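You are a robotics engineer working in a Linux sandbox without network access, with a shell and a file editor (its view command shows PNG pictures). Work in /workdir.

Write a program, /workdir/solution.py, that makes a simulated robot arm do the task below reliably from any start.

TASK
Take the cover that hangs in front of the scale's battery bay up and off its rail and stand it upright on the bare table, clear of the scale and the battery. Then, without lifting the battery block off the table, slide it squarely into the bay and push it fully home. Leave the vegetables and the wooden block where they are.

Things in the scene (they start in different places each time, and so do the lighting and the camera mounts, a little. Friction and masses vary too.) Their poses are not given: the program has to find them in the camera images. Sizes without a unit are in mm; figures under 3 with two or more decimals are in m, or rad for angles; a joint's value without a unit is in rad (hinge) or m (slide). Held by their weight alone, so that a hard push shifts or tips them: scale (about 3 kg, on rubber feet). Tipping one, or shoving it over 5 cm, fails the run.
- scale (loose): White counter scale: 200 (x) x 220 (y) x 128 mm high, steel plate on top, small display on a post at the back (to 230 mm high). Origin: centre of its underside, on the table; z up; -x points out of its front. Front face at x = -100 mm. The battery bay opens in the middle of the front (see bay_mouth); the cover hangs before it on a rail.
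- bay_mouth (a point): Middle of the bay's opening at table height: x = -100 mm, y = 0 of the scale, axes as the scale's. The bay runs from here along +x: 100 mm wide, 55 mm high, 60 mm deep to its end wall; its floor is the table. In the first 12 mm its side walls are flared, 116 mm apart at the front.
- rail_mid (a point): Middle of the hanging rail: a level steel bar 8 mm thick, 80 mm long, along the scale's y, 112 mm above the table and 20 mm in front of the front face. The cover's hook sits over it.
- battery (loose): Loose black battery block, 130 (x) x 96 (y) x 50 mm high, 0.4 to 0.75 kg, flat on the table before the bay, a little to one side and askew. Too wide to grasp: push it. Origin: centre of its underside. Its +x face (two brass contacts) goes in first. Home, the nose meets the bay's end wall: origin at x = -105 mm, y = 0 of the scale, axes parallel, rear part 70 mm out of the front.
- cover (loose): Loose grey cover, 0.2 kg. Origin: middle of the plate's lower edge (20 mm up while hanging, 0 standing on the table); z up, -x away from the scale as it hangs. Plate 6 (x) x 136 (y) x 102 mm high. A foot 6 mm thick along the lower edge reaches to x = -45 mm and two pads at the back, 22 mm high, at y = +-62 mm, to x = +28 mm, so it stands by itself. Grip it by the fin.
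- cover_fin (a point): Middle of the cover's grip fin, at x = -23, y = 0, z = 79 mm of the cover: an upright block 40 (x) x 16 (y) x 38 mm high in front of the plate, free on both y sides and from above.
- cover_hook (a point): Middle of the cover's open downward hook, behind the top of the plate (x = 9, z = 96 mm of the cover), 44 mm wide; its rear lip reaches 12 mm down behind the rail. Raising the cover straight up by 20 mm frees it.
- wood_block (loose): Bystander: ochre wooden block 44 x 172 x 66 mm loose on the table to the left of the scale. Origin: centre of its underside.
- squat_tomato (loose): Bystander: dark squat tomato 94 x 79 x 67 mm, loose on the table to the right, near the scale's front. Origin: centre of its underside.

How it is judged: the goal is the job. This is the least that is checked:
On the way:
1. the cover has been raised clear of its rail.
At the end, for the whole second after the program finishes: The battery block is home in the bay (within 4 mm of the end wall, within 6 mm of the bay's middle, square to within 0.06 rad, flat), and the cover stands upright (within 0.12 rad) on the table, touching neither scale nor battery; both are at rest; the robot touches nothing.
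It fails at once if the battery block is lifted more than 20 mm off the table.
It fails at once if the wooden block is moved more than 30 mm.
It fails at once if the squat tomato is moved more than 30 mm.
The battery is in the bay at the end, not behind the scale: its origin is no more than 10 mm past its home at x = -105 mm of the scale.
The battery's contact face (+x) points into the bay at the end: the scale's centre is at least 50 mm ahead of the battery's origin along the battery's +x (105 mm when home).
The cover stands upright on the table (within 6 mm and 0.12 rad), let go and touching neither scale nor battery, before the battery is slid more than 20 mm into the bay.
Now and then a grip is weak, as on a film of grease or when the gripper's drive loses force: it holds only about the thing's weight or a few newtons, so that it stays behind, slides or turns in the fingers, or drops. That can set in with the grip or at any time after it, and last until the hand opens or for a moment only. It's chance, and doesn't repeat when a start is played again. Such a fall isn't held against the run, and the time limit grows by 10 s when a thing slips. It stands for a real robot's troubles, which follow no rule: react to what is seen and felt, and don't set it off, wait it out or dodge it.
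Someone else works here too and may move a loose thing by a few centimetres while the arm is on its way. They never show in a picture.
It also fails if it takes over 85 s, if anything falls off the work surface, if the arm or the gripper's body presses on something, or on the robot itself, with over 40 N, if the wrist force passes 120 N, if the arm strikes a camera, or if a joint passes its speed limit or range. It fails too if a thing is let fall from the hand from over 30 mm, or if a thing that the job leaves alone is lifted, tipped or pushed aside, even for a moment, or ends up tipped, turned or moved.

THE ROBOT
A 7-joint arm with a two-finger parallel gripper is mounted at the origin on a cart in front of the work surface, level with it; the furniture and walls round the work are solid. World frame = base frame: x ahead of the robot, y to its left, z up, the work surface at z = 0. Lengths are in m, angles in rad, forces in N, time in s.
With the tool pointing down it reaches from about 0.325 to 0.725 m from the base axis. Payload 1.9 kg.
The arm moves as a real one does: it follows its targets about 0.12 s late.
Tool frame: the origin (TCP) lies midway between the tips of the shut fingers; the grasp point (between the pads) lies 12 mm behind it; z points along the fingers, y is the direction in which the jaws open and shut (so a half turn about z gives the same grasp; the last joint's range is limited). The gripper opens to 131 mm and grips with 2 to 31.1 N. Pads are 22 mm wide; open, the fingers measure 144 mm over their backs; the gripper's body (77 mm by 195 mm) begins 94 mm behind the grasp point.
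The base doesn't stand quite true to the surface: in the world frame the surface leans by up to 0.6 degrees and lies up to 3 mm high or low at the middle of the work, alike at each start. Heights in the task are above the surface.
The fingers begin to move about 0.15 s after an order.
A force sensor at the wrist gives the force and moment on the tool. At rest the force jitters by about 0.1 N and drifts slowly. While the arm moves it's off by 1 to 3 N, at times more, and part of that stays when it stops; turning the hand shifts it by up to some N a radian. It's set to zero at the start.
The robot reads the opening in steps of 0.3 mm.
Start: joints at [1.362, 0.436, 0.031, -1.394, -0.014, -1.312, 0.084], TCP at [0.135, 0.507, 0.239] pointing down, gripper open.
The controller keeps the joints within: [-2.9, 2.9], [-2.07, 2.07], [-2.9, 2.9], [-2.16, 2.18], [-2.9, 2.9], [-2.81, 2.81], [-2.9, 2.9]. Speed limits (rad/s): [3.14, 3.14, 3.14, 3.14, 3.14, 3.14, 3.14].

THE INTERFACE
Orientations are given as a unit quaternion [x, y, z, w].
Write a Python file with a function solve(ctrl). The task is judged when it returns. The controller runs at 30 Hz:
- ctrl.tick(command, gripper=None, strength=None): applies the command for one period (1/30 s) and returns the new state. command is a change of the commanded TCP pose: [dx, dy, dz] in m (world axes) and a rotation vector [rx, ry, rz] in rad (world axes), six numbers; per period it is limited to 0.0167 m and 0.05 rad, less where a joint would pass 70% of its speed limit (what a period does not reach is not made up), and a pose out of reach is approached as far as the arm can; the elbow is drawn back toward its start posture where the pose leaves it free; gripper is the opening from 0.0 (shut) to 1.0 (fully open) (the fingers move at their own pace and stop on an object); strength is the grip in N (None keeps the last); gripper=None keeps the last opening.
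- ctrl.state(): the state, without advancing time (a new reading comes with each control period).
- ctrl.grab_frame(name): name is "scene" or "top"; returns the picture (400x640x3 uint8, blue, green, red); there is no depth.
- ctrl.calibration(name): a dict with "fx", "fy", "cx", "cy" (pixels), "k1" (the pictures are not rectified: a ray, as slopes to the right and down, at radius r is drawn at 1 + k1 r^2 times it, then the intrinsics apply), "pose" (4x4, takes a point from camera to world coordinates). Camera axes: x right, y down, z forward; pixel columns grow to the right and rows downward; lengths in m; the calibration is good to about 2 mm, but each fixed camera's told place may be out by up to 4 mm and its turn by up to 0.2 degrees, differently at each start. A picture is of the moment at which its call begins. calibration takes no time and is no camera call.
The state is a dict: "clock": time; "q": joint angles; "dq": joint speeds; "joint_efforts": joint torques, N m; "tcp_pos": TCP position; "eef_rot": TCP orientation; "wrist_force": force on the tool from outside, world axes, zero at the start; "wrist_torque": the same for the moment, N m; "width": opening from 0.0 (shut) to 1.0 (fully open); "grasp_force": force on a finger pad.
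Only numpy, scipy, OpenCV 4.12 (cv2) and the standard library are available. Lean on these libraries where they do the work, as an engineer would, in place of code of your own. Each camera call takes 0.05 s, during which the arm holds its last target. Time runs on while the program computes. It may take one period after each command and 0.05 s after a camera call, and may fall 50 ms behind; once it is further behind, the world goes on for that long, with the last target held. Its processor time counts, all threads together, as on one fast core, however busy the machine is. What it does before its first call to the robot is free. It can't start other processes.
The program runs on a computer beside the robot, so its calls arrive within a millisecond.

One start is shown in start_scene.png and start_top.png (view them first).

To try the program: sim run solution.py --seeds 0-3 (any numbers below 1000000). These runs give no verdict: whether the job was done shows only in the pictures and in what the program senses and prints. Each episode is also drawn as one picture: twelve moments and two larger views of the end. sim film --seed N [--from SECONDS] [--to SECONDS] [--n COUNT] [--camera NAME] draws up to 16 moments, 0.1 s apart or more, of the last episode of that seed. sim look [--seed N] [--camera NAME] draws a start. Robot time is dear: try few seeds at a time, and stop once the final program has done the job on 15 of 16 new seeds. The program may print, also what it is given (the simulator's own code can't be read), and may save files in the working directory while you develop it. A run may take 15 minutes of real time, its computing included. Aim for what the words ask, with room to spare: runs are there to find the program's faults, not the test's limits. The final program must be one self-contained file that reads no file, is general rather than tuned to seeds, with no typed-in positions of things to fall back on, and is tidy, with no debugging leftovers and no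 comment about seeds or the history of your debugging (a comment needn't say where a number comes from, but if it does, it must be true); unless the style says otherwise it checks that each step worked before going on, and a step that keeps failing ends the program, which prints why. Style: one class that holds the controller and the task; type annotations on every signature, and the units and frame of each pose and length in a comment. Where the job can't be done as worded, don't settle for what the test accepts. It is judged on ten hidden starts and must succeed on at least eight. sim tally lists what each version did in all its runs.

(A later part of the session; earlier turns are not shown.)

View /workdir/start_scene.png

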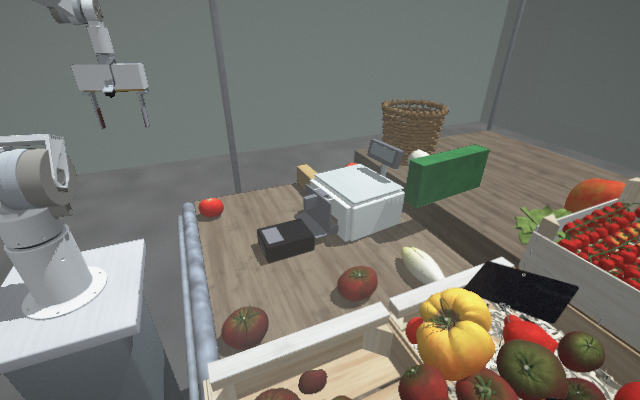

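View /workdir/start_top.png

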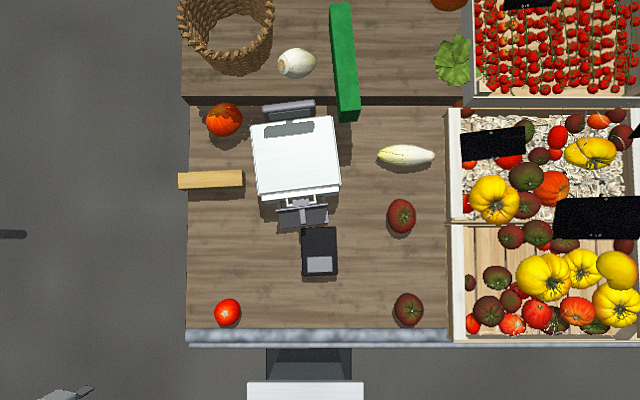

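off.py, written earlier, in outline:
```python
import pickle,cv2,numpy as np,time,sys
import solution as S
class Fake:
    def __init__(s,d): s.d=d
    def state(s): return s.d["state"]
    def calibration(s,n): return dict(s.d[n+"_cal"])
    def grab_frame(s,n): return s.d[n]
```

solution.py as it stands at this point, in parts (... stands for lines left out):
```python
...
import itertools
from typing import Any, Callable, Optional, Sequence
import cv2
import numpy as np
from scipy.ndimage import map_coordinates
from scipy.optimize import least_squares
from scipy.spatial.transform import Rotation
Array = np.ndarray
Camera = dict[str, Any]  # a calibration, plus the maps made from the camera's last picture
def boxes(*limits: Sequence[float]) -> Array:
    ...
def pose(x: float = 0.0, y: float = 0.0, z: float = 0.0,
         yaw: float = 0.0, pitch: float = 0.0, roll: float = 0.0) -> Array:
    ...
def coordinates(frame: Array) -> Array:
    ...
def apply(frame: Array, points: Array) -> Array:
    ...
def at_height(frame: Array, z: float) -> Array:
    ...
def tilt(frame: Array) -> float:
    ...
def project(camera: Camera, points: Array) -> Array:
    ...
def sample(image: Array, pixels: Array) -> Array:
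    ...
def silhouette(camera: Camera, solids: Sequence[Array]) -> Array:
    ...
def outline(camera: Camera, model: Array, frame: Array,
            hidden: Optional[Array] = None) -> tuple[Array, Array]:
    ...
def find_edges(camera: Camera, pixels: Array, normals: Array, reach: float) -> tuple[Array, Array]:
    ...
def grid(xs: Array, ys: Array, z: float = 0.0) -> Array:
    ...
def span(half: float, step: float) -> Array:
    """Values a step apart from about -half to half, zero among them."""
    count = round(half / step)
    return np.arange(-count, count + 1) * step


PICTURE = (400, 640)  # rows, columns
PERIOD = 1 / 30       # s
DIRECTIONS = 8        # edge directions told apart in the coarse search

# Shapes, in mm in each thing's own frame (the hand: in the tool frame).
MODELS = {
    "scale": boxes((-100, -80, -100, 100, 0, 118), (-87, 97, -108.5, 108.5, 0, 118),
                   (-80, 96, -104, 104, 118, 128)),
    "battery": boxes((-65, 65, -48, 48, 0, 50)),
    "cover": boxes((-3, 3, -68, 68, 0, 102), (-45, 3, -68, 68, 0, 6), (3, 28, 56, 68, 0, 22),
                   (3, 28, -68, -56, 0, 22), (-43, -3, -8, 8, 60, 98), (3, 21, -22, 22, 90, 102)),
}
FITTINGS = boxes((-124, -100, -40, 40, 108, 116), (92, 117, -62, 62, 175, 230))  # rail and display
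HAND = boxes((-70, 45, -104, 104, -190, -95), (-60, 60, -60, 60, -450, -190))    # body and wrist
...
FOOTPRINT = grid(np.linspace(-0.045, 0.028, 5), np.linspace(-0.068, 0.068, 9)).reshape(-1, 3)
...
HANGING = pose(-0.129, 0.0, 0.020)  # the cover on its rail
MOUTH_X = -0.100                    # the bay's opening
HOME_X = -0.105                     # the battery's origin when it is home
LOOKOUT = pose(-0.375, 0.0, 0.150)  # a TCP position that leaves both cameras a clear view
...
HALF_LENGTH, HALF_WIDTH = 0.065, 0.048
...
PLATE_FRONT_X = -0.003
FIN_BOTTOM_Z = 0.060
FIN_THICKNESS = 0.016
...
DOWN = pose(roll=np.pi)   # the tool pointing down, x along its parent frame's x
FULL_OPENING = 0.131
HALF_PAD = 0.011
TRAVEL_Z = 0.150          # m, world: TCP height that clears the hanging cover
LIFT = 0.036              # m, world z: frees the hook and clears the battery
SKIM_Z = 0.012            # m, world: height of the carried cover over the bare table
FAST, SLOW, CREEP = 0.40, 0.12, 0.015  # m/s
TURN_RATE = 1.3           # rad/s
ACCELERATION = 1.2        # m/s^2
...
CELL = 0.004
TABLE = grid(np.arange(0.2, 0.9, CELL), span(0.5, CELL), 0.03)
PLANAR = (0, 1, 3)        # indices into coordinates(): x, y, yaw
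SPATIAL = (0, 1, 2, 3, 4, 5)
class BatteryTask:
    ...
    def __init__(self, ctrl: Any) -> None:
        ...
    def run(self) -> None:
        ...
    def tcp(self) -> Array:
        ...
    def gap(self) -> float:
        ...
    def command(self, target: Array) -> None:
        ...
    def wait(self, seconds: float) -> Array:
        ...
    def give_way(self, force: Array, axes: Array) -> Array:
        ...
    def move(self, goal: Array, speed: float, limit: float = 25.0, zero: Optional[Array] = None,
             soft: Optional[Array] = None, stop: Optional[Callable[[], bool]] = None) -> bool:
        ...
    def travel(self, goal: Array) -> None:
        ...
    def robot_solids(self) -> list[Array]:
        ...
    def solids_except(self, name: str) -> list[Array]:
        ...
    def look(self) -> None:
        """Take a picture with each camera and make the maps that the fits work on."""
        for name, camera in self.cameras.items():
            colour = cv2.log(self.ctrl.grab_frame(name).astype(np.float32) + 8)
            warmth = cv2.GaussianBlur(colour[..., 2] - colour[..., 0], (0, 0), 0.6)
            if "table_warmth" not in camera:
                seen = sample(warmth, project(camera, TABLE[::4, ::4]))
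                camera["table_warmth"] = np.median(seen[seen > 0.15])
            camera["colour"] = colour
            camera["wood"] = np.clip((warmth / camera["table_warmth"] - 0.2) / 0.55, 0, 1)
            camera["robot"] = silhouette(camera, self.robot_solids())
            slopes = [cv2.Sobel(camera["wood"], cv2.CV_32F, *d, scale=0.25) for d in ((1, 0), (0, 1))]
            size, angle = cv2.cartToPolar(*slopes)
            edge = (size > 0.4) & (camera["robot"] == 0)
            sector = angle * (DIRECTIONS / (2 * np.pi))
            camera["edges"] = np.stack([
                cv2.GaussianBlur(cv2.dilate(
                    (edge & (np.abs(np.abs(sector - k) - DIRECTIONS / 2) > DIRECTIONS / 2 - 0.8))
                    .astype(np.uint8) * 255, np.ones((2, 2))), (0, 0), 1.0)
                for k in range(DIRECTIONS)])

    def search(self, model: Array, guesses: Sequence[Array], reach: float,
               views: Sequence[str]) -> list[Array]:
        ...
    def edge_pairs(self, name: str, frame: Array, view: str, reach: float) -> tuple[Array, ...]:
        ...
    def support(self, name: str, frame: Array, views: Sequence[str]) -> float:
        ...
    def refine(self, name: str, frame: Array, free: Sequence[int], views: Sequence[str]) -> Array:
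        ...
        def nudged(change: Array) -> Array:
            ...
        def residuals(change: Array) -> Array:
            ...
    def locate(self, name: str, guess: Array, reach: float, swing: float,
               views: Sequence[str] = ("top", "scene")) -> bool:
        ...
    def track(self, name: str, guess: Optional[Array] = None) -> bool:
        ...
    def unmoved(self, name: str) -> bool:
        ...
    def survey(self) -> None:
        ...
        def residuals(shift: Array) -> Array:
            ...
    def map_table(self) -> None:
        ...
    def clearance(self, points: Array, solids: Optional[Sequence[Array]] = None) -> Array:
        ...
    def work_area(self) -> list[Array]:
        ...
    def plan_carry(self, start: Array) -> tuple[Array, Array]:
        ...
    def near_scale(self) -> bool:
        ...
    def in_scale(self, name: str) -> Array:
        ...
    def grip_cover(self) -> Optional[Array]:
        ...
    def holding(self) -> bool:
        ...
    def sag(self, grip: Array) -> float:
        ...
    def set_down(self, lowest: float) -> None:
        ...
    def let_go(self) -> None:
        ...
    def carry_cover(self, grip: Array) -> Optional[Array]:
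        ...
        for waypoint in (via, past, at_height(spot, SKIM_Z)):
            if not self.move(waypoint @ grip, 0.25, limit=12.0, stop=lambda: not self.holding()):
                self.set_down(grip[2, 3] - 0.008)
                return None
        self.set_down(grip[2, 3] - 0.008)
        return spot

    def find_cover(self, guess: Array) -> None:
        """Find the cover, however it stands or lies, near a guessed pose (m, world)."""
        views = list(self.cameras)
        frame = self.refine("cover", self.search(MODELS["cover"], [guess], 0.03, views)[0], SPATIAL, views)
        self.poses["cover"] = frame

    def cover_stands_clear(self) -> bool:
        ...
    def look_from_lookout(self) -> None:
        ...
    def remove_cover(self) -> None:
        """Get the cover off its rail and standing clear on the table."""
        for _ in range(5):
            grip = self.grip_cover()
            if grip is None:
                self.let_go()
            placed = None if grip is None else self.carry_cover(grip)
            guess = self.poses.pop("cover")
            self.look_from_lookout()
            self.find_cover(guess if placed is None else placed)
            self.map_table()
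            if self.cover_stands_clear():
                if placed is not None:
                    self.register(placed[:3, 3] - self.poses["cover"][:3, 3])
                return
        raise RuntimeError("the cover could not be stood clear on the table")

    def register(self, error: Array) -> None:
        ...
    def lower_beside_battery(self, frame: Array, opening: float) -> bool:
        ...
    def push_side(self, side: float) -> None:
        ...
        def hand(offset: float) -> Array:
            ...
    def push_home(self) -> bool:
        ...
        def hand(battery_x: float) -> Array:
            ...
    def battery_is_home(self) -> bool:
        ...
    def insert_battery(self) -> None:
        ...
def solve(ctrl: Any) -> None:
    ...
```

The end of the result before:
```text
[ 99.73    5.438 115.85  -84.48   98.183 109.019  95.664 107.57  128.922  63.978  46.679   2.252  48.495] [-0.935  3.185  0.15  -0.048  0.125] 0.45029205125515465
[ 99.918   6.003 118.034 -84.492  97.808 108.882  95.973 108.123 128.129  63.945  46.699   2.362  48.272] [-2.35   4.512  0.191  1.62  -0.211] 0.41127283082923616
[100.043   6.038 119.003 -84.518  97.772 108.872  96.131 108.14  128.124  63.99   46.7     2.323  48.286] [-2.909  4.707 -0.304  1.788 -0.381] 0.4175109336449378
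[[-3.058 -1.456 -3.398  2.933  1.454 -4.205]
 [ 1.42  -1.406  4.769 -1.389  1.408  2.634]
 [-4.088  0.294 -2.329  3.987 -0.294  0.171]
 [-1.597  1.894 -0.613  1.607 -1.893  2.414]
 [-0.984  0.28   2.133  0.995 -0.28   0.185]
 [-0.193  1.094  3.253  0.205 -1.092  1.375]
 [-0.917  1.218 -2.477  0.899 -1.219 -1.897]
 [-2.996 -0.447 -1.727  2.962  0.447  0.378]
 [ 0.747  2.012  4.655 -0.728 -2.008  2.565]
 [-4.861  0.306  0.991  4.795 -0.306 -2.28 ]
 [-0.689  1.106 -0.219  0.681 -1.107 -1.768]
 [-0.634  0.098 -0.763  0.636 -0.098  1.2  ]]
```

```bash
cd /workdir; python3 - <<'E'
s=open("solution.py").read()
a=s.index('    "scale": boxes(');b=s.index('    "cover": boxes(')
s=s[:a]+'''    "scale": boxes((-100, -80, -100, 100, 6, 119), (-84.5, 98, -109, 109, 6, 119),
                   (-80, 96, -108, 108, 119, 128)),
    "battery": boxes((-64, 64, -46.7, 46.7, 2, 48.5)),  # its dark edges look a little small
'''+s[b:]
open("solution.py","w").write(s)
E
OMP_NUM_THREADS=1 python3 off.py | cut -c1-200
cat > hooks.py <<'E'

# ---- development logging
import pickle, os, functools, copy
np.set_printoptions(precision=4,suppress=True,linewidth=200)
LOG={"ticks":[],"looks":[],"events":[]}
def _fmt(v):
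    if isinstance(v,np.ndarray) and v.shape==(4,4): return str(coordinates(v))
    if isinstance(v,tuple): return " ".join(map(_fmt,v))
    if isinstance(v,float): return f"{v:.4f}"
    return str(v)
def _wrap(name):
    f=getattr(BatteryTask,name)
    @functools.wraps(f)
    def g(self,*a,**k):
        t0=self.state["clock"]; r=f(self,*a,**k)
        extra=""
        if name in("track","locate") and "scale" in self.poses and a[0] in self.poses: extra=f"{self.in_scale(a[0])[[0,1,3]] if a[0]!='scale' else coordinates(self.poses['scale'])[[0,1,3]]} sup {self.support(a[0],self.poses[a[0]],list(self.cameras)):.2f}"
        if name=="find_cover": extra=f"{coordinates(self.poses['cover'])} sup {self.support('cover',self.poses['cover'],list(self.cameras)):.2f}"
        if name=="move": extra=f"F {self.state['wrist_force'].round(1)} err {((self.state['tcp_pos']-self.target[:3,3])*1000).round(1)} gap {self.gap()*1000:.1f}"
        LOG["events"].append(f"{t0:6.2f}-{self.state['clock']:6.2f} {name}({', '.join(map(_fmt,a))}) -> {_fmt(r)} {extra}")
        return r
    setattr(BatteryTask,name,g)
for _n in "move track locate unmoved grip_cover sag carry_cover plan_carry find_cover register push_side push_home battery_is_home cover_stands_clear survey".split():
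    if hasattr(BatteryTask,_n): _wrap(_n)
class _Rec:
    def __init__(s,c): s.c=c
    def state(s): return s.c.state()
    def calibration(s,n): return s.c.calibration(n)
    def tick(s,*a):
        st=s.c.tick(*a); LOG["ticks"].append((st,s.t.target.copy())); return st
    def grab_frame(s,n):
        im=s.c.grab_frame(n)
        if n=="top": LOG["looks"].append({"state":s.t.state,"poses":dict(s.t.poses),**{v+"_cal":{k:c[k] for k in("fx","fy","cx","cy","k1","pose")} for v,c in s.t.cameras.items()},"warm":{v:c.get("table_warmth") for v,c in s.t.cameras.items()}})
        LOG["looks"][-1][n]=im; return im
def solve(ctrl):
    r=_Rec(ctrl); t=r.t=BatteryTask(r)
    try: t.run(); print("DONE", round(t.state["clock"],1), t.in_scale("battery")[[0,1,3]], coordinates(t.poses["cover"]))
    except RuntimeError as e: print("STOPPED",e)
    finally:
        k=len([f for f in os.listdir("/workdir/logs") if f.endswith("pkl")])
        pickle.dump(LOG,open(f"/workdir/logs/{k}.pkl","wb")); open(f"/workdir/logs/{k}.txt","w").write("\n".join(LOG["events"])+"\n"); print("log",k)
E
mkdir -p logs; cat solution.py hooks.py > dev.py; sim run dev.py --seeds 1; cat logs/0.txt
```

```text
0 [0.211 0.033 0.014 0.009] [ 0.75   0.003 -0.056] [-0.245 -0.023  0.051] [-0.173  0.108  2.002] [ 2.603  0.693 -2.733] [0.764 1.    1.    0.733 1.    0.909] [0.388 0.232] [ 0.61  -0.057] [ 0.512 -0.2
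1 [0.201 0.032 0.014 0.011] [0.759 0.039 0.134] [-0.245 -0.042  0.018] [-0.342  0.175 -3.363] [-5.889  1.573  3.231] [0.902 1.    1.    0.764 1.    1.   ] [0.441 0.3  ] [0.613 0.11 ] [0.536 0.22 ]
2 [0.207 0.036 0.013 0.012] [0.773 0.023 0.102] [-0.249  0.035  0.179] [-0.059  0.217 -3.001] [ 3.981 -3.962  2.421] [0.911 1.    1.    0.774 1.    1.   ] [0.412 0.254] [ 0.645 -0.05 ] [ 0.488 -0.224]
3 [0.462 0.049 0.046 0.018] [ 0.751 -0.005 -0.09 ] [-0.245  0.015  0.058] [-0.339  0.138 -0.074] [-0.157 -6.114  3.46 ] [0.758 0.945 1.    0.775 1.    1.   ] [0.374 0.243] [ 0.608 -0.079] [ 0.488 -0.1
4 [0.399 0.042 0.02  0.014] [0.751 0.033 0.048] [-0.249 -0.004 -0.131] [-0.595  0.044  1.348] [-1.11  -0.922  0.001] [0.795 1.    1.    0.73  1.    0.821] [0.403 0.27 ] [ 0.619 -0.068] [ 0.488 -0.2  ]
5 [0.199 0.028 0.015 0.008] [ 0.763  0.027 -0.041] [-0.246  0.02   0.128] [-0.367  0.142  0.695] [-3.224 -4.113  2.524] [0.874 1.    1.    0.765 0.973 1.   ] [0.445 0.293] [ 0.625 -0.054] [ 0.476 -0.1
6 [0.209 0.03  0.013 0.007] [0.777 0.028 0.011] [-0.249  0.007  0.114] [-0.146  0.27  -1.281] [-1.637 -4.687 -0.314] [0.916 0.947 1.    0.757 1.    1.   ] [0.369 0.249] [ 0.642 -0.061] [ 0.488 -0.188]
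7 [0.192 0.036 0.017 0.008] [ 0.765  0.034 -0.073] [-0.25   0.015 -0.048] [-0.141  0.341 -2.547] [ 2.379 -1.668  2.333] [0.794 1.    1.    0.645 0.976 0.938] [0.397 0.261] [ 0.623 -0.043] [ 0.5   -0.1
8 [0.18  0.031 0.014 0.008] [0.756 0.038 0.085] [-0.25  -0.002 -0.102] [-0.379  0.324 -2.482] [-4.927 -5.276  3.018] [0.891 1.    1.    0.759 1.    0.938] [0.486 0.314] [ 0.628 -0.065] [ 0.488 -0.2  ]
9 [0.192 0.032 0.013 0.011] [0.755 0.039 0.122] [-0.249 -0.04  -0.032] [-0.2    0.059 -1.486] [ 6.709 -2.382 -1.423] [0.911 0.983 1.    0.791 1.    1.   ] [0.41  0.254] [ 0.624 -0.004] [ 0.488 -0.236]
10 [0.222 0.032 0.014 0.007] [ 0.766  0.039 -0.086] [-0.244  0.038 -0.035] [-0.564  0.238  1.147] [-1.787 -3.224 -1.305] [0.827 1.    1.    0.807 1.    1.   ] [0.401 0.274] [ 0.624 -0.03 ] [ 0.5   -0.
11 [0.189 0.032 0.013 0.012] [0.766 0.033 0.073] [-0.25   0.027 -0.2  ] [-0.224  0.308 -1.   ] [-2.447 -2.98   2.902] [0.858 0.982 1.    0.755 1.    1.   ] [0.385 0.251] [ 0.633 -0.014] [ 0.488 -0.2  
seed 1: ran (31.26 s, 0.09 s of it while the program computed)
  peaks (forces smoothed over 0.04 s; joint_speed as a share of its limit): {'wrist_N': 8.91, 'joint_speed': 0.43}
  printed:
    DONE 29.8 [-0.1065 -0.0012 -0.0031] [ 0.488  -0.236  -0.0017  0.1306  0.0135 -0.004 ]
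    log 0
seed 1 drawn, picture: /workdir/pics/film_13_1.png
1 run
  0.00-  0.00 locate(scale, [0.7579 0.0387 0.     0.16   0.     0.    ], 0.0080, 0.0000, ['top']) -> True [0.7589 0.0391 0.1344] sup 0.72
  0.00-  0.00 locate(cover, [0.631  0.0218 0.02   0.1344 0.     0.    ], 0.0200, 0.0000, ['top']) -> True [-0.1291 -0.0007  0.0011] sup 0.71
  0.00-  0.00 locate(battery, [0.5012 0.0042 0.     0.1344 0.     0.    ], 0.1000, 0.5600, ['top']) -> True [-0.2451 -0.0417  0.0163] sup 0.90
  0.00-  0.00 survey() -> None 
  0.00-  2.30 move([0.6052 0.0176 0.15   0.1339 0.     3.1416], 0.4000) -> True F [-0.4 -0.1 -0.2] err [-0.4 -1.1 -1.1] gap 49.8
  2.50-  2.50 unmoved(scale) -> True 
  2.50-  2.50 unmoved(battery) -> True 
  2.50-  3.40 move([0.6052 0.0176 0.08   0.1339 0.     3.1416], 0.1200) -> True F [-0.9 -0.1 -0.3] err [-0.9 -1.1 -0.2] gap 49.8
  3.53-  4.83 move([0.627  0.0205 0.08   0.1339 0.     3.1416], 0.0150) -> False F [-5.3  0.2  4.6] err [ 0.5 -0.   0. ] gap 49.8
  4.83-  5.07 move([0.6168 0.0177 0.0801 0.1339 0.     3.1416], 0.1200) -> True F [-1.2 -0.2  0.1] err [ 1.6 -1.1 -0.3] gap 49.8
  0.00-  5.73 grip_cover() -> [-0.016   0.      0.06    0.      0.      3.1416] 
  5.73-  5.73 plan_carry([0.6326 0.0198 0.056  0.1339 0.     0.    ]) -> [0.6267 0.019  0.056  0.134  0.     0.    ] [ 0.488 -0.236  0.     0.134  0.     0.   ] 
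  5.73-  6.23 move([0.6168 0.0177 0.116  0.1339 0.     3.1416], 0.1200) -> True F [-1.3  0.2 -1.6] err [ 0.4 -1.3  0.1] gap 15.7
  6.33-  6.33 sag([-0.016   0.      0.06    0.      0.      3.1416]) -> -0.0060 
  6.33-  6.73 move([0.6108 0.0169 0.116  0.134  0.     3.1416], 0.2500) -> True F [-0.9 -0.1 -1.7] err [ 0.6 -0.8  0.5] gap 15.7
  6.73-  7.90 move([ 0.5138 -0.1616  0.116   0.134   0.      3.1416], 0.2500) -> True F [-1.  -0.3 -1.9] err [ 0.3 -1.7  1. ] gap 15.7
  7.90-  8.63 move([ 0.4721 -0.2381  0.072   0.134   0.      3.1416], 0.2500) -> True F [-1.2 -0.1 -2. ] err [-0.3 -1.3  0.5] gap 15.7
  8.77-  9.33 move([ 0.4721 -0.2381  0.052   0.134   0.      3.1416], 0.0300) -> False F [-3.5  1.8 10.6] err [ 0.5 -0.5 -0.2] gap 15.7
  9.83- 10.47 move([ 0.4672 -0.2399  0.1109  0.134   0.      3.1416], 0.1200) -> True F [-0.6 -0.2  0.4] err [ 0.8 -1.9  0.2] gap 49.8
  5.73- 10.47 carry_cover([-0.016   0.      0.06    0.      0.      3.1416]) -> [ 0.488 -0.236  0.     0.134  0.     0.   ] 
 10.47- 10.97 move([ 0.4672 -0.2399  0.15    0.134   0.      3.1416], 0.4000) -> True F [-0.8  0.   0.5] err [ 0.5 -1.5 -0.3] gap 49.8
 10.97- 12.07 move([ 0.3872 -0.011   0.15    0.134   0.      3.1416], 0.4000) -> True F [-0.6  0.2 -0.1] err [ 1.1 -1.6  1.6] gap 49.8
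 12.27- 12.27 track(scale) -> True [0.7592 0.0391 0.1339] sup 0.85
 12.27- 12.27 track(battery) -> True [-0.2461 -0.0416  0.0149] sup 0.97
 12.27- 12.27 find_cover([ 0.488 -0.236  0.     0.134  0.     0.   ]) -> None [ 0.4864 -0.2325 -0.0017  0.1306  0.0135 -0.004 ] sup 0.98
 12.27- 12.27 cover_stands_clear() -> True 
 12.27- 12.27 register([ 0.0016 -0.0035  0.0017]) -> None 
 12.27- 14.07 move([ 0.5315 -0.1059  0.15    1.7047  0.      3.1416], 0.4000) -> True F [0.2 0.1 0.1] err [-1.1  0.9 -3. ] gap 90.1
 14.27- 14.27 unmoved(battery) -> True 
 14.27- 14.27 unmoved(scale) -> True 
 14.27- 15.00 move([ 0.5315 -0.1059  0.065   1.7047  0.      3.1416], 0.4000) -> True F [ 0.4 -0.  -0.1] err [-0.5  0.3  0.7] gap 90.1
 15.00- 15.50 move([ 0.5315 -0.1059  0.03    1.7047  0.      3.1416], 0.1200) -> True F [ 0.2  0.3 -0.5] err [-0.8  0.4  0.5] gap 90.1
 15.50- 16.70 move([ 0.5248 -0.0558  0.03    1.7047  0.      3.1416], 0.0500) -> True F [ 0.2 -0.5 -1.1] err [0.5 0.6 0.8] gap 90.1
 16.70- 17.00 move([ 0.5256 -0.0617  0.03    1.7047  0.      3.1416], 0.1200) -> True F [ 0.2 -0.1  0.2] err [0.3 0.1 1.2] gap 90.1
 12.27- 17.00 push_side(-1.0000) -> None 
 17.00- 17.77 move([ 0.5256 -0.0617  0.15    1.7047  0.      3.1416], 0.4000) -> True F [0.1 0.3 0.3] err [ 0.9 -0.3  0.7] gap 90.1
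 17.77- 19.47 move([ 0.3892 -0.0145  0.15    0.1339  0.      3.1416], 0.4000) -> True F [-0.9 -0.2  0.1] err [1.1 0.3 1.8] gap 90.1
 19.67- 19.67 track(scale) -> True [0.7608 0.0355 0.1336] sup 0.84
 19.67- 19.67 track(battery) -> True [-0.2456  0.003   0.0068] sup 1.00
 19.67- 19.67 battery_is_home() -> False 
 19.67- 20.27 move([ 0.4315 -0.0062  0.15    0.1336  0.      3.1416], 0.4000) -> True F [-0.4  0.3 -0.3] err [-1.5 -0.3 -1.1] gap 60.1
 20.47- 20.47 unmoved(battery) -> True 
 20.47- 20.47 unmoved(scale) -> True 
 20.47- 21.20 move([ 0.4315 -0.0062  0.065   0.1336  0.      3.1416], 0.4000) -> True F [-0.9  0.2 -0.7] err [-0.6 -0.1  1. ] gap 60.1
 21.20- 21.83 move([ 0.4315 -0.0062  0.016   0.1336  0.      3.1416], 0.1200) -> True F [-0.8 -0.   0. ] err [-0.8 -0.1  0.5] gap 60.1
 21.93- 22.70 move([ 0.4667 -0.004   0.016   0.1336  0.      3.1416], 0.0600) -> True F [-1.5 -0.4 -0.9] err [-0.   0.1 -0.1] gap 60.1
 22.80- 22.80 track(battery, [0.542  0.0061 0.     0.1336 0.     0.    ]) -> True [-0.2218  0.0011  0.0007] sup 1.00
 22.80- 23.50 move([ 0.4915 -0.0017  0.016   0.1336  0.      3.1416], 0.0600) -> True F [-2.  -0.2  0.4] err [ 0.1 -0.1  0.3] gap 60.1
 23.60- 23.60 track(battery, [0.5668 0.0084 0.     0.1336 0.     0.    ]) -> True [-0.1964 -0.0001  0.0014] sup 1.00
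 23.60- 24.30 move([0.5161 0.0018 0.016  0.1336 0.     3.1416], 0.0600) -> True F [-1.8 -0.4  0.8] err [0.  0.  0.1] gap 60.1
 24.40- 24.40 track(battery, [0.5914 0.0119 0.     0.1336 0.     0.    ]) -> True [-0.1718  0.0002 -0.0026] sup 1.00
 24.40- 26.07 move([0.5716 0.0089 0.016  0.1336 0.     3.1416], 0.0400) -> True F [-1.4 -0.3 -1. ] err [-0.1 -0.   0.2] gap 60.1
 26.07- 27.50 move([0.5934 0.0118 0.016  0.1336 0.     3.1416], 0.0100) -> False F [-8.9  0.2  4.9] err [0. 0. 0.] gap 60.1
 19.67- 27.50 push_home() -> True 
 27.50- 27.80 move([0.5688 0.0085 0.0162 0.1336 0.     3.1416], 0.1200) -> True F [-1.1 -0.3  0.1] err [ 3.2 -0.2  1.2] gap 60.1
 27.80- 28.63 move([0.5688 0.0085 0.15   0.1336 0.     3.1416], 0.4000) -> True F [-0.8 -0.3  0.3] err [0.9 0.3 0.6] gap 60.1
 28.63- 29.57 move([ 0.3891 -0.0145  0.15    0.1336  0.      3.1416], 0.4000) -> True F [-0.5 -0.1  0.1] err [ 2.2 -0.2  2.4] gap 60.1
 29.77- 29.77 track(scale) -> True [0.7605 0.0355 0.1324] sup 0.87
 29.77- 29.77 track(battery) -> True [-0.1065 -0.0012 -0.0031] sup 1.00
 29.77- 29.77 battery_is_home() -> True
```

View /workdir/pics/film_13_1.png

```bash
cd /workdir; cat > tk.py <<'E'
import pickle,sys,numpy as np
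np.set_printoptions(precision=1,suppress=True,linewidth=200)
L=pickle.load(open(f"logs/{sys.argv[1]}.pkl","rb"));a,b=float(sys.argv[2]),float(sys.argv[3]);n=int(sys.argv[4]) if len(sys.argv)>4 else 1
for s,t in L["ticks"][::n]:
    if a<=s["clock"]<=b: print(f'{s["clock"]:.2f}',s["tcp_pos"]*1000,(t[:3,3]-s["tcp_pos"])*1000,"F",s["wrist_force"],"M",s["wrist_torque"]*100,f'{s["width"]*131:.1f} {s["grasp_force"]:.1f}')
E
python3 tk.py 0 4.4 9.8 2; python3 tk.py 0 24.4 27.9 3
cat > lk.py <<'E'
from off import *
def load(k,i):
    L=pickle.load(open(f"logs/{k}.pkl","rb"));d=L["looks"][i];t=S.BatteryTask(Fake(d))
    for v,w in d["warm"].items():
        if w: t.cameras[v]["table_warmth"]=w
    t.look();t.poses=dict(d["poses"]);return t,d
if __name__=="__main__":
    out=[]
    for i in sys.argv[2:]:
        t,d=load(sys.argv[1],int(i));print(d["state"]["clock"])
        out.append(np.vstack([draw(t,d,"top")[300:950,600:1300],draw(t,d,"scene")[350:900,650:1350]]))
    cv2.imwrite("o.png",np.hstack(out))
E
python3 lk.py 0 1 2 9
```

View /workdir/o.png

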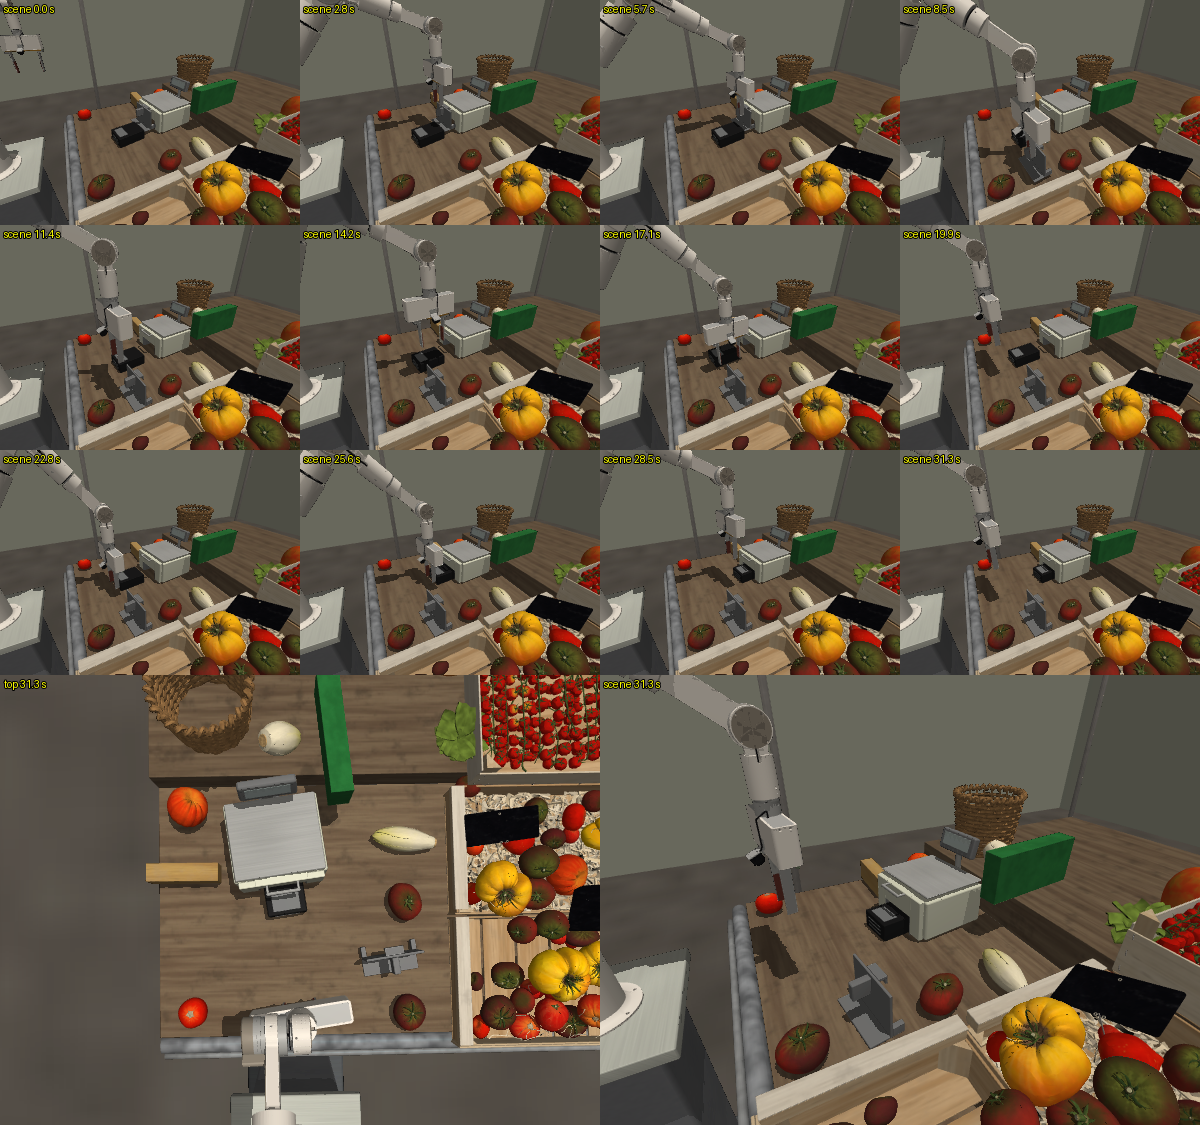

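```text
4.43 [616.7  17.9  80. ] [ 1.1  1.4 -0. ] F [-0.9 -0.1  0.1] M [-0.3 -0.4 -0.6] 49.8 0.0
4.50 [617.7  18.1  80. ] [1.1 1.4 0. ] F [-0.9  0.1  0.2] M [-1.  -1.  -0.4] 49.8 0.0
4.57 [618.6  18.2  80. ] [ 1.1  1.4 -0. ] F [-0.7  0.  -0. ] M [-0.6 -0.7 -0. ] 49.8 0.0
4.63 [618.9  18.2  80. ] [1.8 1.4 0. ] F [-1.9  0.1  0.9] M [-2.1 27.4 -3.9] 49.8 0.7
4.70 [619.3  18.2  80. ] [2.4 1.6 0. ] F [-2.9 -0.3  1.4] M [-5.1 45.6 -5.9] 49.8 1.1
4.77 [619.8  18.1  80.1] [ 2.9  1.8 -0.1] F [-4.2  0.   2.4] M [-7.2 68.2 -6.9] 49.8 1.6
4.83 [620.3  18.1  80.1] [ 1.2  1.  -0. ] F [-5.3  0.2  4.6] M [-6.  95.3 -9. ] 49.8 2.3
4.90 [620.2  18.   80. ] [-1.2 -0.   0.1] F [-4.4  0.6  3.6] M [ 4.9 72.7 -6.1] 49.8 1.8
4.97 [620.1  17.7  79.6] [-3.3  0.   0.5] F [-1.6  0.   0.4] M [ 5.8 13.7 -1.7] 49.8 0.3
5.03 [619.   16.9  79.6] [-2.2  0.8  0.5] F [-1.  -0.1  0.1] M [-1.1 -0.2 -0.6] 49.8 0.0
5.10 [618.2  16.4  79.9] [-1.4  1.3  0.1] F [-0.8  0.2 -0.1] M [-1.7 -0.9 -0.4] 49.8 0.0
5.17 [617.8  16.5  79.9] [-1.   1.2  0.1] F [-0.8  0.   0.1] M [-0.3 -0.2 -0.2] 49.8 0.0
5.23 [617.5  16.7  79.8] [-0.7  1.   0.2] F [-0.7  0.3  0. ] M [ 0.1  0.3 -0.1] 49.8 0.0
5.30 [617.4  16.6  79.9] [-0.6  1.1  0.2] F [-0.7  0.   0. ] M [-0.9 -0.4  0.2] 49.8 0.0
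5.37 [617.3  16.5  80. ] [-0.5  1.2  0.1] F [-0.7  0.1  0.1] M [-0.9  0.3  0.4] 45.4 0.0
5.43 [617.2  16.5  80. ] [-0.4  1.2  0. ] F [-0.6  0.   0. ] M [-0.  -0.7  0.3] 33.5 0.0
5.50 [617.2  16.1  80.1] [-0.4  1.6 -0. ] F [-0.7 -1.7  0.2] M [-21.6  -1.7   0.2] 19.8 0.2
5.57 [617.   16.2  80.1] [-0.2  1.5 -0. ] F [-0.8  0.   0.1] M [0.9 3.9 0.2] 15.7 31.0
5.63 [616.9  16.2  80.1] [-0.2  1.5  0. ] F [-0.8 -0.3 -0.1] M [-7.8  1.2 -2.8] 15.7 31.0
5.70 [616.9  16.2  80.1] [-0.2  1.5 -0. ] F [-0.8 -0.3 -0.2] M [-7.  -0.1 -2.1] 15.7 31.0
5.77 [616.9  16.2  80. ] [-0.1  1.5  0. ] F [-0.9 -0.4 -0.3] M [-9.2 -0.8 -2.9] 15.7 31.0
5.83 [616.5  16.5  80.2] [0.2 1.2 3.9] F [-0.1 -0.1 -2.1] M [-2.3 -6.9 -0.4] 15.7 31.0
5.90 [614.1  17.3  82.1] [ 2.7  0.4 10. ] F [-1.8  0.4 -3.5] M [-0.6 11.3  0.5] 15.7 31.0
5.97 [614.8  17.4  89.2] [ 2.   0.3 10.8] F [-1.9 -0.1 -3.1] M [ 1.2  3.9 -0.7] 15.7 31.0
6.03 [616.7  16.8  98.9] [0.1 1.  9.1] F [-0.6 -0.7 -1.1] M [-2.4 -1.9 -0.4] 15.7 31.0
6.10 [617.1  16.3 107.5] [-0.3  1.4  7.1] F [-1.1  0.2 -1.6] M [-2.   3.7  0.2] 15.7 31.0
6.17 [617.2  16.4 113.8] [-0.4  1.3  2.2] F [-1.1 -0.2 -1.4] M [-1.9 13.8 -4. ] 15.7 31.0
6.23 [617.2  16.4 116.1] [-0.4  1.3 -0.1] F [-1.3  0.2 -1.6] M [-3.4 12.  -1.7] 15.7 31.0
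6.30 [617.   16.6 115.8] [-0.2  1.1  0.2] F [-0.7 -0.  -2.3] M [-1.2  0.2 -0.2] 15.7 31.0
6.47 [616.9  16.6 115.8] [-0.2  1.1  0.2] F [-0.8  0.1 -2.1] M [0.  1.5 0.2] 15.7 31.0
6.53 [616.6  16.5 115.6] [-1.8  0.9  0.4] F [-0.2  0.1 -2.1] M [-1.3 -4.6 -0.3] 15.7 31.0
6.60 [614.6  16.3 115.6] [-3.1  0.7  0.4] F [-0.6  0.1 -2.4] M [-2.   0.3 -0.6] 15.7 31.0
6.67 [612.1  16.2 116. ] [-1.3  0.7 -0. ] F [-1.3 -0.2 -1.7] M [-1.4  7.2 -0.1] 15.7 31.0
6.73 [611.4  16.1 116.5] [-0.6  0.8 -0.5] F [-0.9 -0.1 -1.7] M [ 0.   2.4 -0.3] 15.7 31.0
6.80 [611.2  15.7 116.5] [-0.9  0.2 -0.5] F [-0.8  0.2 -2.2] M [-1.3  0.2  0.2] 15.7 31.0
6.87 [610.2  14.8 115.9] [-2.7 -4.   0.1] F [ 0.   0.9 -2.1] M [ 4.9 -2.   0.3] 15.7 31.0
6.93 [607.5  11.1 115.5] [-5.  -9.5  0.5] F [-1.2  1.1 -2.1] M [ 8.  -2.8  0.2] 15.7 31.0
7.00 [602.8   2.9 115.5] [ -7.5 -14.6   0.5] F [-0.6  1.  -2.2] M [11.  -3.4  0. ] 15.7 31.0
7.07 [596.2 -10.4 115.9] [ -8.7 -15.6   0.1] F [-0.1  0.1 -2. ] M [ 4.2  1.  -0.1] 15.7 31.0
7.13 [588.8 -25.7 116.4] [ -9.1 -14.5  -0.4] F [-1.2  1.1 -1.1] M [-2.6  1.4 -0.7] 15.7 31.0
7.20 [581.2 -40.2 116.7] [ -9.2 -14.3  -0.7] F [-1.5  0.5 -2.5] M [-3.1  2.  -0.4] 15.7 31.0
7.27 [573.5 -54.2 116.8] [ -9.3 -14.6  -0.8] F [-0.7 -0.8 -2.3] M [-0.1  1.5 -0.9] 15.7 31.0
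7.33 [565.8 -68.5 117. ] [ -9.3 -14.6  -1. ] F [-1.3 -0.3 -1.5] M [0.3 2.5 0.6] 15.7 31.0
7.40 [558.  -82.9 117.1] [ -9.3 -14.4  -1.1] F [-1.  -0.7 -1.8] M [-1.   2.4  0.3] 15.7 31.0
7.47 [550.3 -97.2 117.2] [ -9.3 -14.4  -1.2] F [-0.1 -0.5 -0.8] M [-1.1  1.5  0.7] 15.7 31.0
7.53 [ 542.5 -111.4  117.2] [ -9.3 -14.5  -1.2] F [-1.  -0.3 -2.1] M [-0.9  2.1 -0.2] 15.7 31.0
7.60 [ 534.8 -125.7  117.3] [ -9.4 -14.5  -1.3] F [-0.9  0.1 -2.3] M [-1.4  1.7 -0.3] 15.7 31.0
7.67 [ 527.  -140.   117.4] [ -7.7 -11.4  -1.4] F [-1.3 -1.8 -2.1] M [-5.3  4.  -0.1] 15.7 31.0
7.73 [ 520.4 -152.5  117.6] [-4.9 -6.1 -1.6] F [-1.7 -1.5 -0.9] M [-11.5   7.1  -1. ] 15.7 31.0
7.80 [ 516.  -160.4  117.6] [-2.3 -1.2 -1.6] F [-1.9 -1.2 -1.1] M [-13.3   9.3  -0.9] 15.7 31.0
7.87 [ 514.3 -163.2  117.2] [-0.5  1.6 -1.2] F [-1.3 -0.6 -2. ] M [-9.2  5.6 -0.7] 15.7 31.0
7.93 [ 514.1 -163.   116.8] [-0.3  1.3 -0.8] F [-0.8 -0.2 -1.8] M [-1.2  4.3  0.6] 15.7 31.0
8.00 [ 514.4 -162.3  116.3] [-2.1 -2.  -1.9] F [-0.6  0.6 -1.5] M [ 4.6 -0.3 -0.2] 15.7 31.0
8.07 [ 513.7 -164.   115.2] [-4.9 -6.7 -4.4] F [-0.8  1.9 -1.6] M [10.  -3.8  0.1] 15.7 31.0
8.13 [ 510.8 -169.9  112. ] [ -7.5 -10.8  -7. ] F [ 0.   1.  -1.3] M [ 8.5 -3.5  1.1] 15.7 31.0
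8.20 [ 505.4 -179.6  106.1] [ -9.  -13.9  -8.4] F [-0.2  2.  -2.3] M [ 6.7 -3.1  0.2] 15.7 31.0
8.27 [ 498.1 -192.3   99. ] [ -8.6 -13.9  -8.6] F [-1.2  0.2 -1.9] M [-0.   1.8 -0.8] 15.7 31.0
8.33 [ 490.9 -205.6   91.8] [ -8.3 -13.4  -8.8] F [-1.5 -0.3 -1.8] M [-3.3  3.5 -0.4] 15.7 31.0
8.40 [ 484.  -218.    84.7] [ -6.9 -11.   -7.4] F [-0.2 -0.4 -1.6] M [-4.7  2.7  0. ] 15.7 31.0
8.47 [ 477.5 -228.8   78.6] [-3.9 -6.6 -5. ] F [-1.  -0.7 -3. ] M [-8.9  7.1  0.1] 15.7 31.0
8.53 [ 473.4 -236.    74.6] [-1.2 -2.2 -2.6] F [-1.7 -0.7 -2.5] M [-11.1   8.    0.1] 15.7 31.0
8.60 [ 471.9 -239.    72.7] [ 0.3  0.9 -0.7] F [-1.4 -0.1 -2.6] M [-7.1  5.5  0.3] 15.7 31.0
8.67 [ 472.2 -239.4   72.6] [-0.1  1.2 -0.6] F [-1.1  0.1 -2.1] M [-2.5  3.3  0.3] 15.7 31.0
8.73 [ 473.  -238.8   72.5] [-0.9  0.6 -0.5] F [-0.5  0.  -2. ] M [-0.4 -0.7  0. ] 15.7 31.0
8.80 [ 472.9 -238.3   72.2] [-0.8  0.2 -0.2] F [-0.8  0.1 -2.1] M [0.9 2.1 0.4] 15.7 31.0
8.87 [ 472.9 -238.6   72. ] [-0.8  0.4 -2. ] F [-1.1 -0.1 -1.6] M [-1.4  3.1  0.1] 15.7 31.0
8.93 [ 473.1 -239.    70.8] [-1.   0.9 -2.8] F [-1. -0. -2.] M [-2.9 -0.4 -0.2] 15.7 31.0
9.00 [ 472.6 -238.9   68.6] [-0.5  0.7 -2.6] F [-0.9 -0.1 -2.1] M [-0.8  3.6  0.3] 15.7 31.0
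9.07 [ 472.4 -238.8   66.3] [-0.2  0.7 -2.3] F [-0.8  0.1 -2. ] M [-0.9  2.2  0. ] 15.7 31.0
9.13 [ 472.4 -239.    64.3] [-0.2  0.9 -2.3] F [-1.   0.  -1.7] M [-2.4  0.9  0.3] 15.7 31.0
9.20 [ 472.3 -239.2   62.3] [-0.2  1.  -2.3] F [-0.6  0.1 -1.5] M [-2.2  1.3 -0.2] 15.7 31.0
9.27 [ 472.1 -239.3   60.9] [-0.   1.1 -2.9] F [-2.7  1.8  6.3] M [49.6 16.8  2.3] 15.7 31.0
9.33 [ 472.7 -239.8   60.7] [-0.5  1.1 -1.8] F [-3.5  1.8 10.6] M [61.1 31.9  3.5] 15.7 31.0
9.40 [ 472.7 -239.8   60.8] [-0.6  0.5  0.1] F [-2.4  1.6  6.8] M [52.  10.2  4. ] 15.7 31.0
9.47 [ 472.8 -239.8   60.9] [-0.7  0.5  0.1] F [-1.5  1.5  4.1] M [42.5 -1.6  4.3] 15.7 31.0
9.53 [ 472.5 -240.3   60.4] [-0.3  1.1  0.5] F [-1.2  0.3  0.2] M [2.2 0.8 0.8] 20.5 0.0
9.60 [ 471.8 -240.7   60.3] [0.3 1.4 0.6] F [-1.1  0.3  0. ] M [ 0.   1.8 -0.2] 32.4 0.0
9.67 [ 472.3 -240.8   60.7] [-0.1  1.6  0.2] F [-0.5 -0.1  0.3] M [-1.4 -2.5 -0.2] 44.7 0.0
9.73 [ 471.9 -240.3   60.2] [0.3 1.1 0.7] F [-0.8  0.2 -0. ] M [-0.4 -0.1 -0.9] 48.8 0.0
9.80 [ 472.2 -240.5   60.5] [-0.   1.2  0.4] F [-0.8 -0.2  0.5] M [-1.7 -1.7  0.6] 49.5 0.0
24.53 [516.1   1.8  16.1] [-0.  -0.  -0.1] F [-2.6 -0.1  1.4] M [-4.2 32.3 -0.3] 60.1 0.8
24.63 [516.6   1.9  16.1] [ 3.4  0.4 -0.1] F [-3.6 -0.2 -0.1] M [-7.5 49.8  0.7] 60.1 1.1
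24.73 [521.1   2.5  16.1] [ 2.7  0.2 -0.1] F [-1.5  0.1 -1.1] M [-7.3 27.2 -1.5] 60.1 0.6
24.83 [524.8   3.2  16.1] [ 2.9  0.1 -0.1] F [-2.5  0.1 -0.7] M [-5.3 35.8  0.2] 60.1 0.8
24.93 [528.6   3.5  16. ] [ 3.   0.2 -0. ] F [-2.1 -0.1 -0.9] M [-4.7 33.1 -0.1] 60.1 0.7
25.03 [532.5   4.   16. ] [ 2.9  0.2 -0. ] F [-2.  -0.2 -1.2] M [-5.1 31.7 -0.3] 60.1 0.7
25.13 [536.4   4.5  16. ] [ 3.   0.3 -0. ] F [-1.8  0.1 -1.1] M [-5.5 30.3 -0.8] 60.1 0.7
25.23 [540.2   5.   16. ] [3.  0.3 0. ] F [-2.1 -0.3 -1. ] M [-4.  29.7 -0.9] 60.1 0.6
25.33 [544.1   5.4  16.1] [ 2.9  0.3 -0.1] F [-2.2 -0.1 -1.4] M [-4.3 29.4  0.2] 60.1 0.6
25.43 [548.    5.9  16.1] [ 2.9  0.3 -0.1] F [-2.3 -0.3 -1. ] M [-4.1 30.6 -0.1] 60.1 0.6
25.53 [551.9   6.4  16.1] [ 2.9  0.3 -0.1] F [-2.1 -0.4 -1.8] M [-5.1 29.6 -0.6] 60.1 0.6
25.63 [555.8   6.9  16.1] [ 2.9  0.4 -0.1] F [-2.1 -0.5 -1.3] M [-4.7 30.3 -0.8] 60.1 0.6
25.73 [559.7   7.4  16.1] [ 2.9  0.3 -0.1] F [-1.9 -0.5 -1.6] M [-5.1 30.  -0.3] 60.1 0.6
25.83 [563.5   7.8  16.1] [ 3.   0.4 -0.1] F [-1.9 -0.2 -1. ] M [-4.8 29.7 -1.2] 60.1 0.6
25.93 [567.4   8.3  16.1] [ 2.9  0.4 -0.1] F [-2.1 -0.1 -1.2] M [-5.1 29.2  0.7] 60.1 0.6
26.03 [571.    8.8  16.1] [ 0.6  0.1 -0.1] F [-1.5 -0.3 -1. ] M [-3.3 22.  -0. ] 60.1 0.5
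26.13 [571.7   8.9  16.2] [ 0.3  0.  -0.2] F [-2.1 -0.3 -1.4] M [-4.7 26.6 -1.5] 60.1 0.6
26.23 [571.9   8.9  16.2] [ 1.1  0.1 -0.2] F [-2.3 -0.4 -1.3] M [-5.4 36.3  0.8] 60.1 0.8
26.33 [573.3   9.1  16.3] [ 0.6  0.1 -0.3] F [-1.8 -0.2 -1.3] M [-4.7 27.7 -0.9] 60.1 0.6
26.43 [574.2   9.2  16.3] [ 0.7  0.1 -0.3] F [-2.3 -0.4 -1.3] M [-5.1 32.7 -1.3] 60.1 0.7
26.53 [575.2   9.3  16.3] [ 0.7  0.1 -0.3] F [-2.4 -0.5 -1.4] M [-5.4 30.4 -0.9] 60.1 0.7
26.63 [576.2   9.4  16.3] [ 0.7  0.1 -0.3] F [-2.3 -0.3 -1.2] M [-4.  30.6 -0.4] 60.1 0.7
26.73 [577.2   9.6  16.3] [ 0.7  0.1 -0.3] F [-2.4 -0.3 -1. ] M [-4.6 30.3 -0.5] 60.1 0.7
26.83 [578.1   9.7  16.2] [ 0.7  0.1 -0.2] F [-2.4 -0.2 -1.1] M [-5.5 30.4 -1.5] 60.1 0.7
26.93 [579.1   9.9  16.2] [ 0.7  0.1 -0.2] F [-2.3 -0.1 -1. ] M [-5.4 30.6 -1.4] 60.1 0.7
27.03 [580.1  10.   16.2] [ 0.7  0.1 -0.2] F [-2.3  0.  -1.2] M [-5.4 30.8  0.1] 60.1 0.7
27.13 [580.6  10.1  16.2] [ 1.1  0.1 -0.2] F [-2.8 -0.3 -0.7] M [-5.3 45.7 -1.5] 60.1 1.0
27.23 [580.7  10.1  16.2] [ 2.   0.2 -0.2] F [-4.3 -0.2  0.7] M [-3.9 77.3 -0.7] 60.1 1.8
27.33 [580.7  10.1  16.2] [ 3.   0.3 -0.2] F [-6.5 -0.1  2.4] M [ -3.3 120.3  -0.1] 60.1 2.8
27.43 [580.7  10.1  16.2] [ 4.   0.5 -0.2] F [-8.2  0.1  3.7] M [ -4.4 146.9   1.5] 60.1 3.6
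27.53 [580.7  10.1  16.2] [0. 0. 0.] F [-7.8  0.3  5.3] M [ -1.4 143.2   0.3] 60.1 3.5
27.63 [580.6  10.1  16.1] [-7.9 -1.   0.1] F [-1.5 -0.  -0. ] M [ 0.1 20.7 -3.1] 60.1 0.5
27.73 [574.3   9.   17.2] [-5.5 -0.5 -0.9] F [-1.7 -0.3 -0.3] M [-1.6  6.5  0.1] 60.1 0.0
27.83 [571.3   8.4  17.3] [-2.5  0.2 -1. ] F [-0.7 -0.   0.2] M [-1.5 -0.3  0.1] 60.1 0.0
2.5
6.3333
24.4
```

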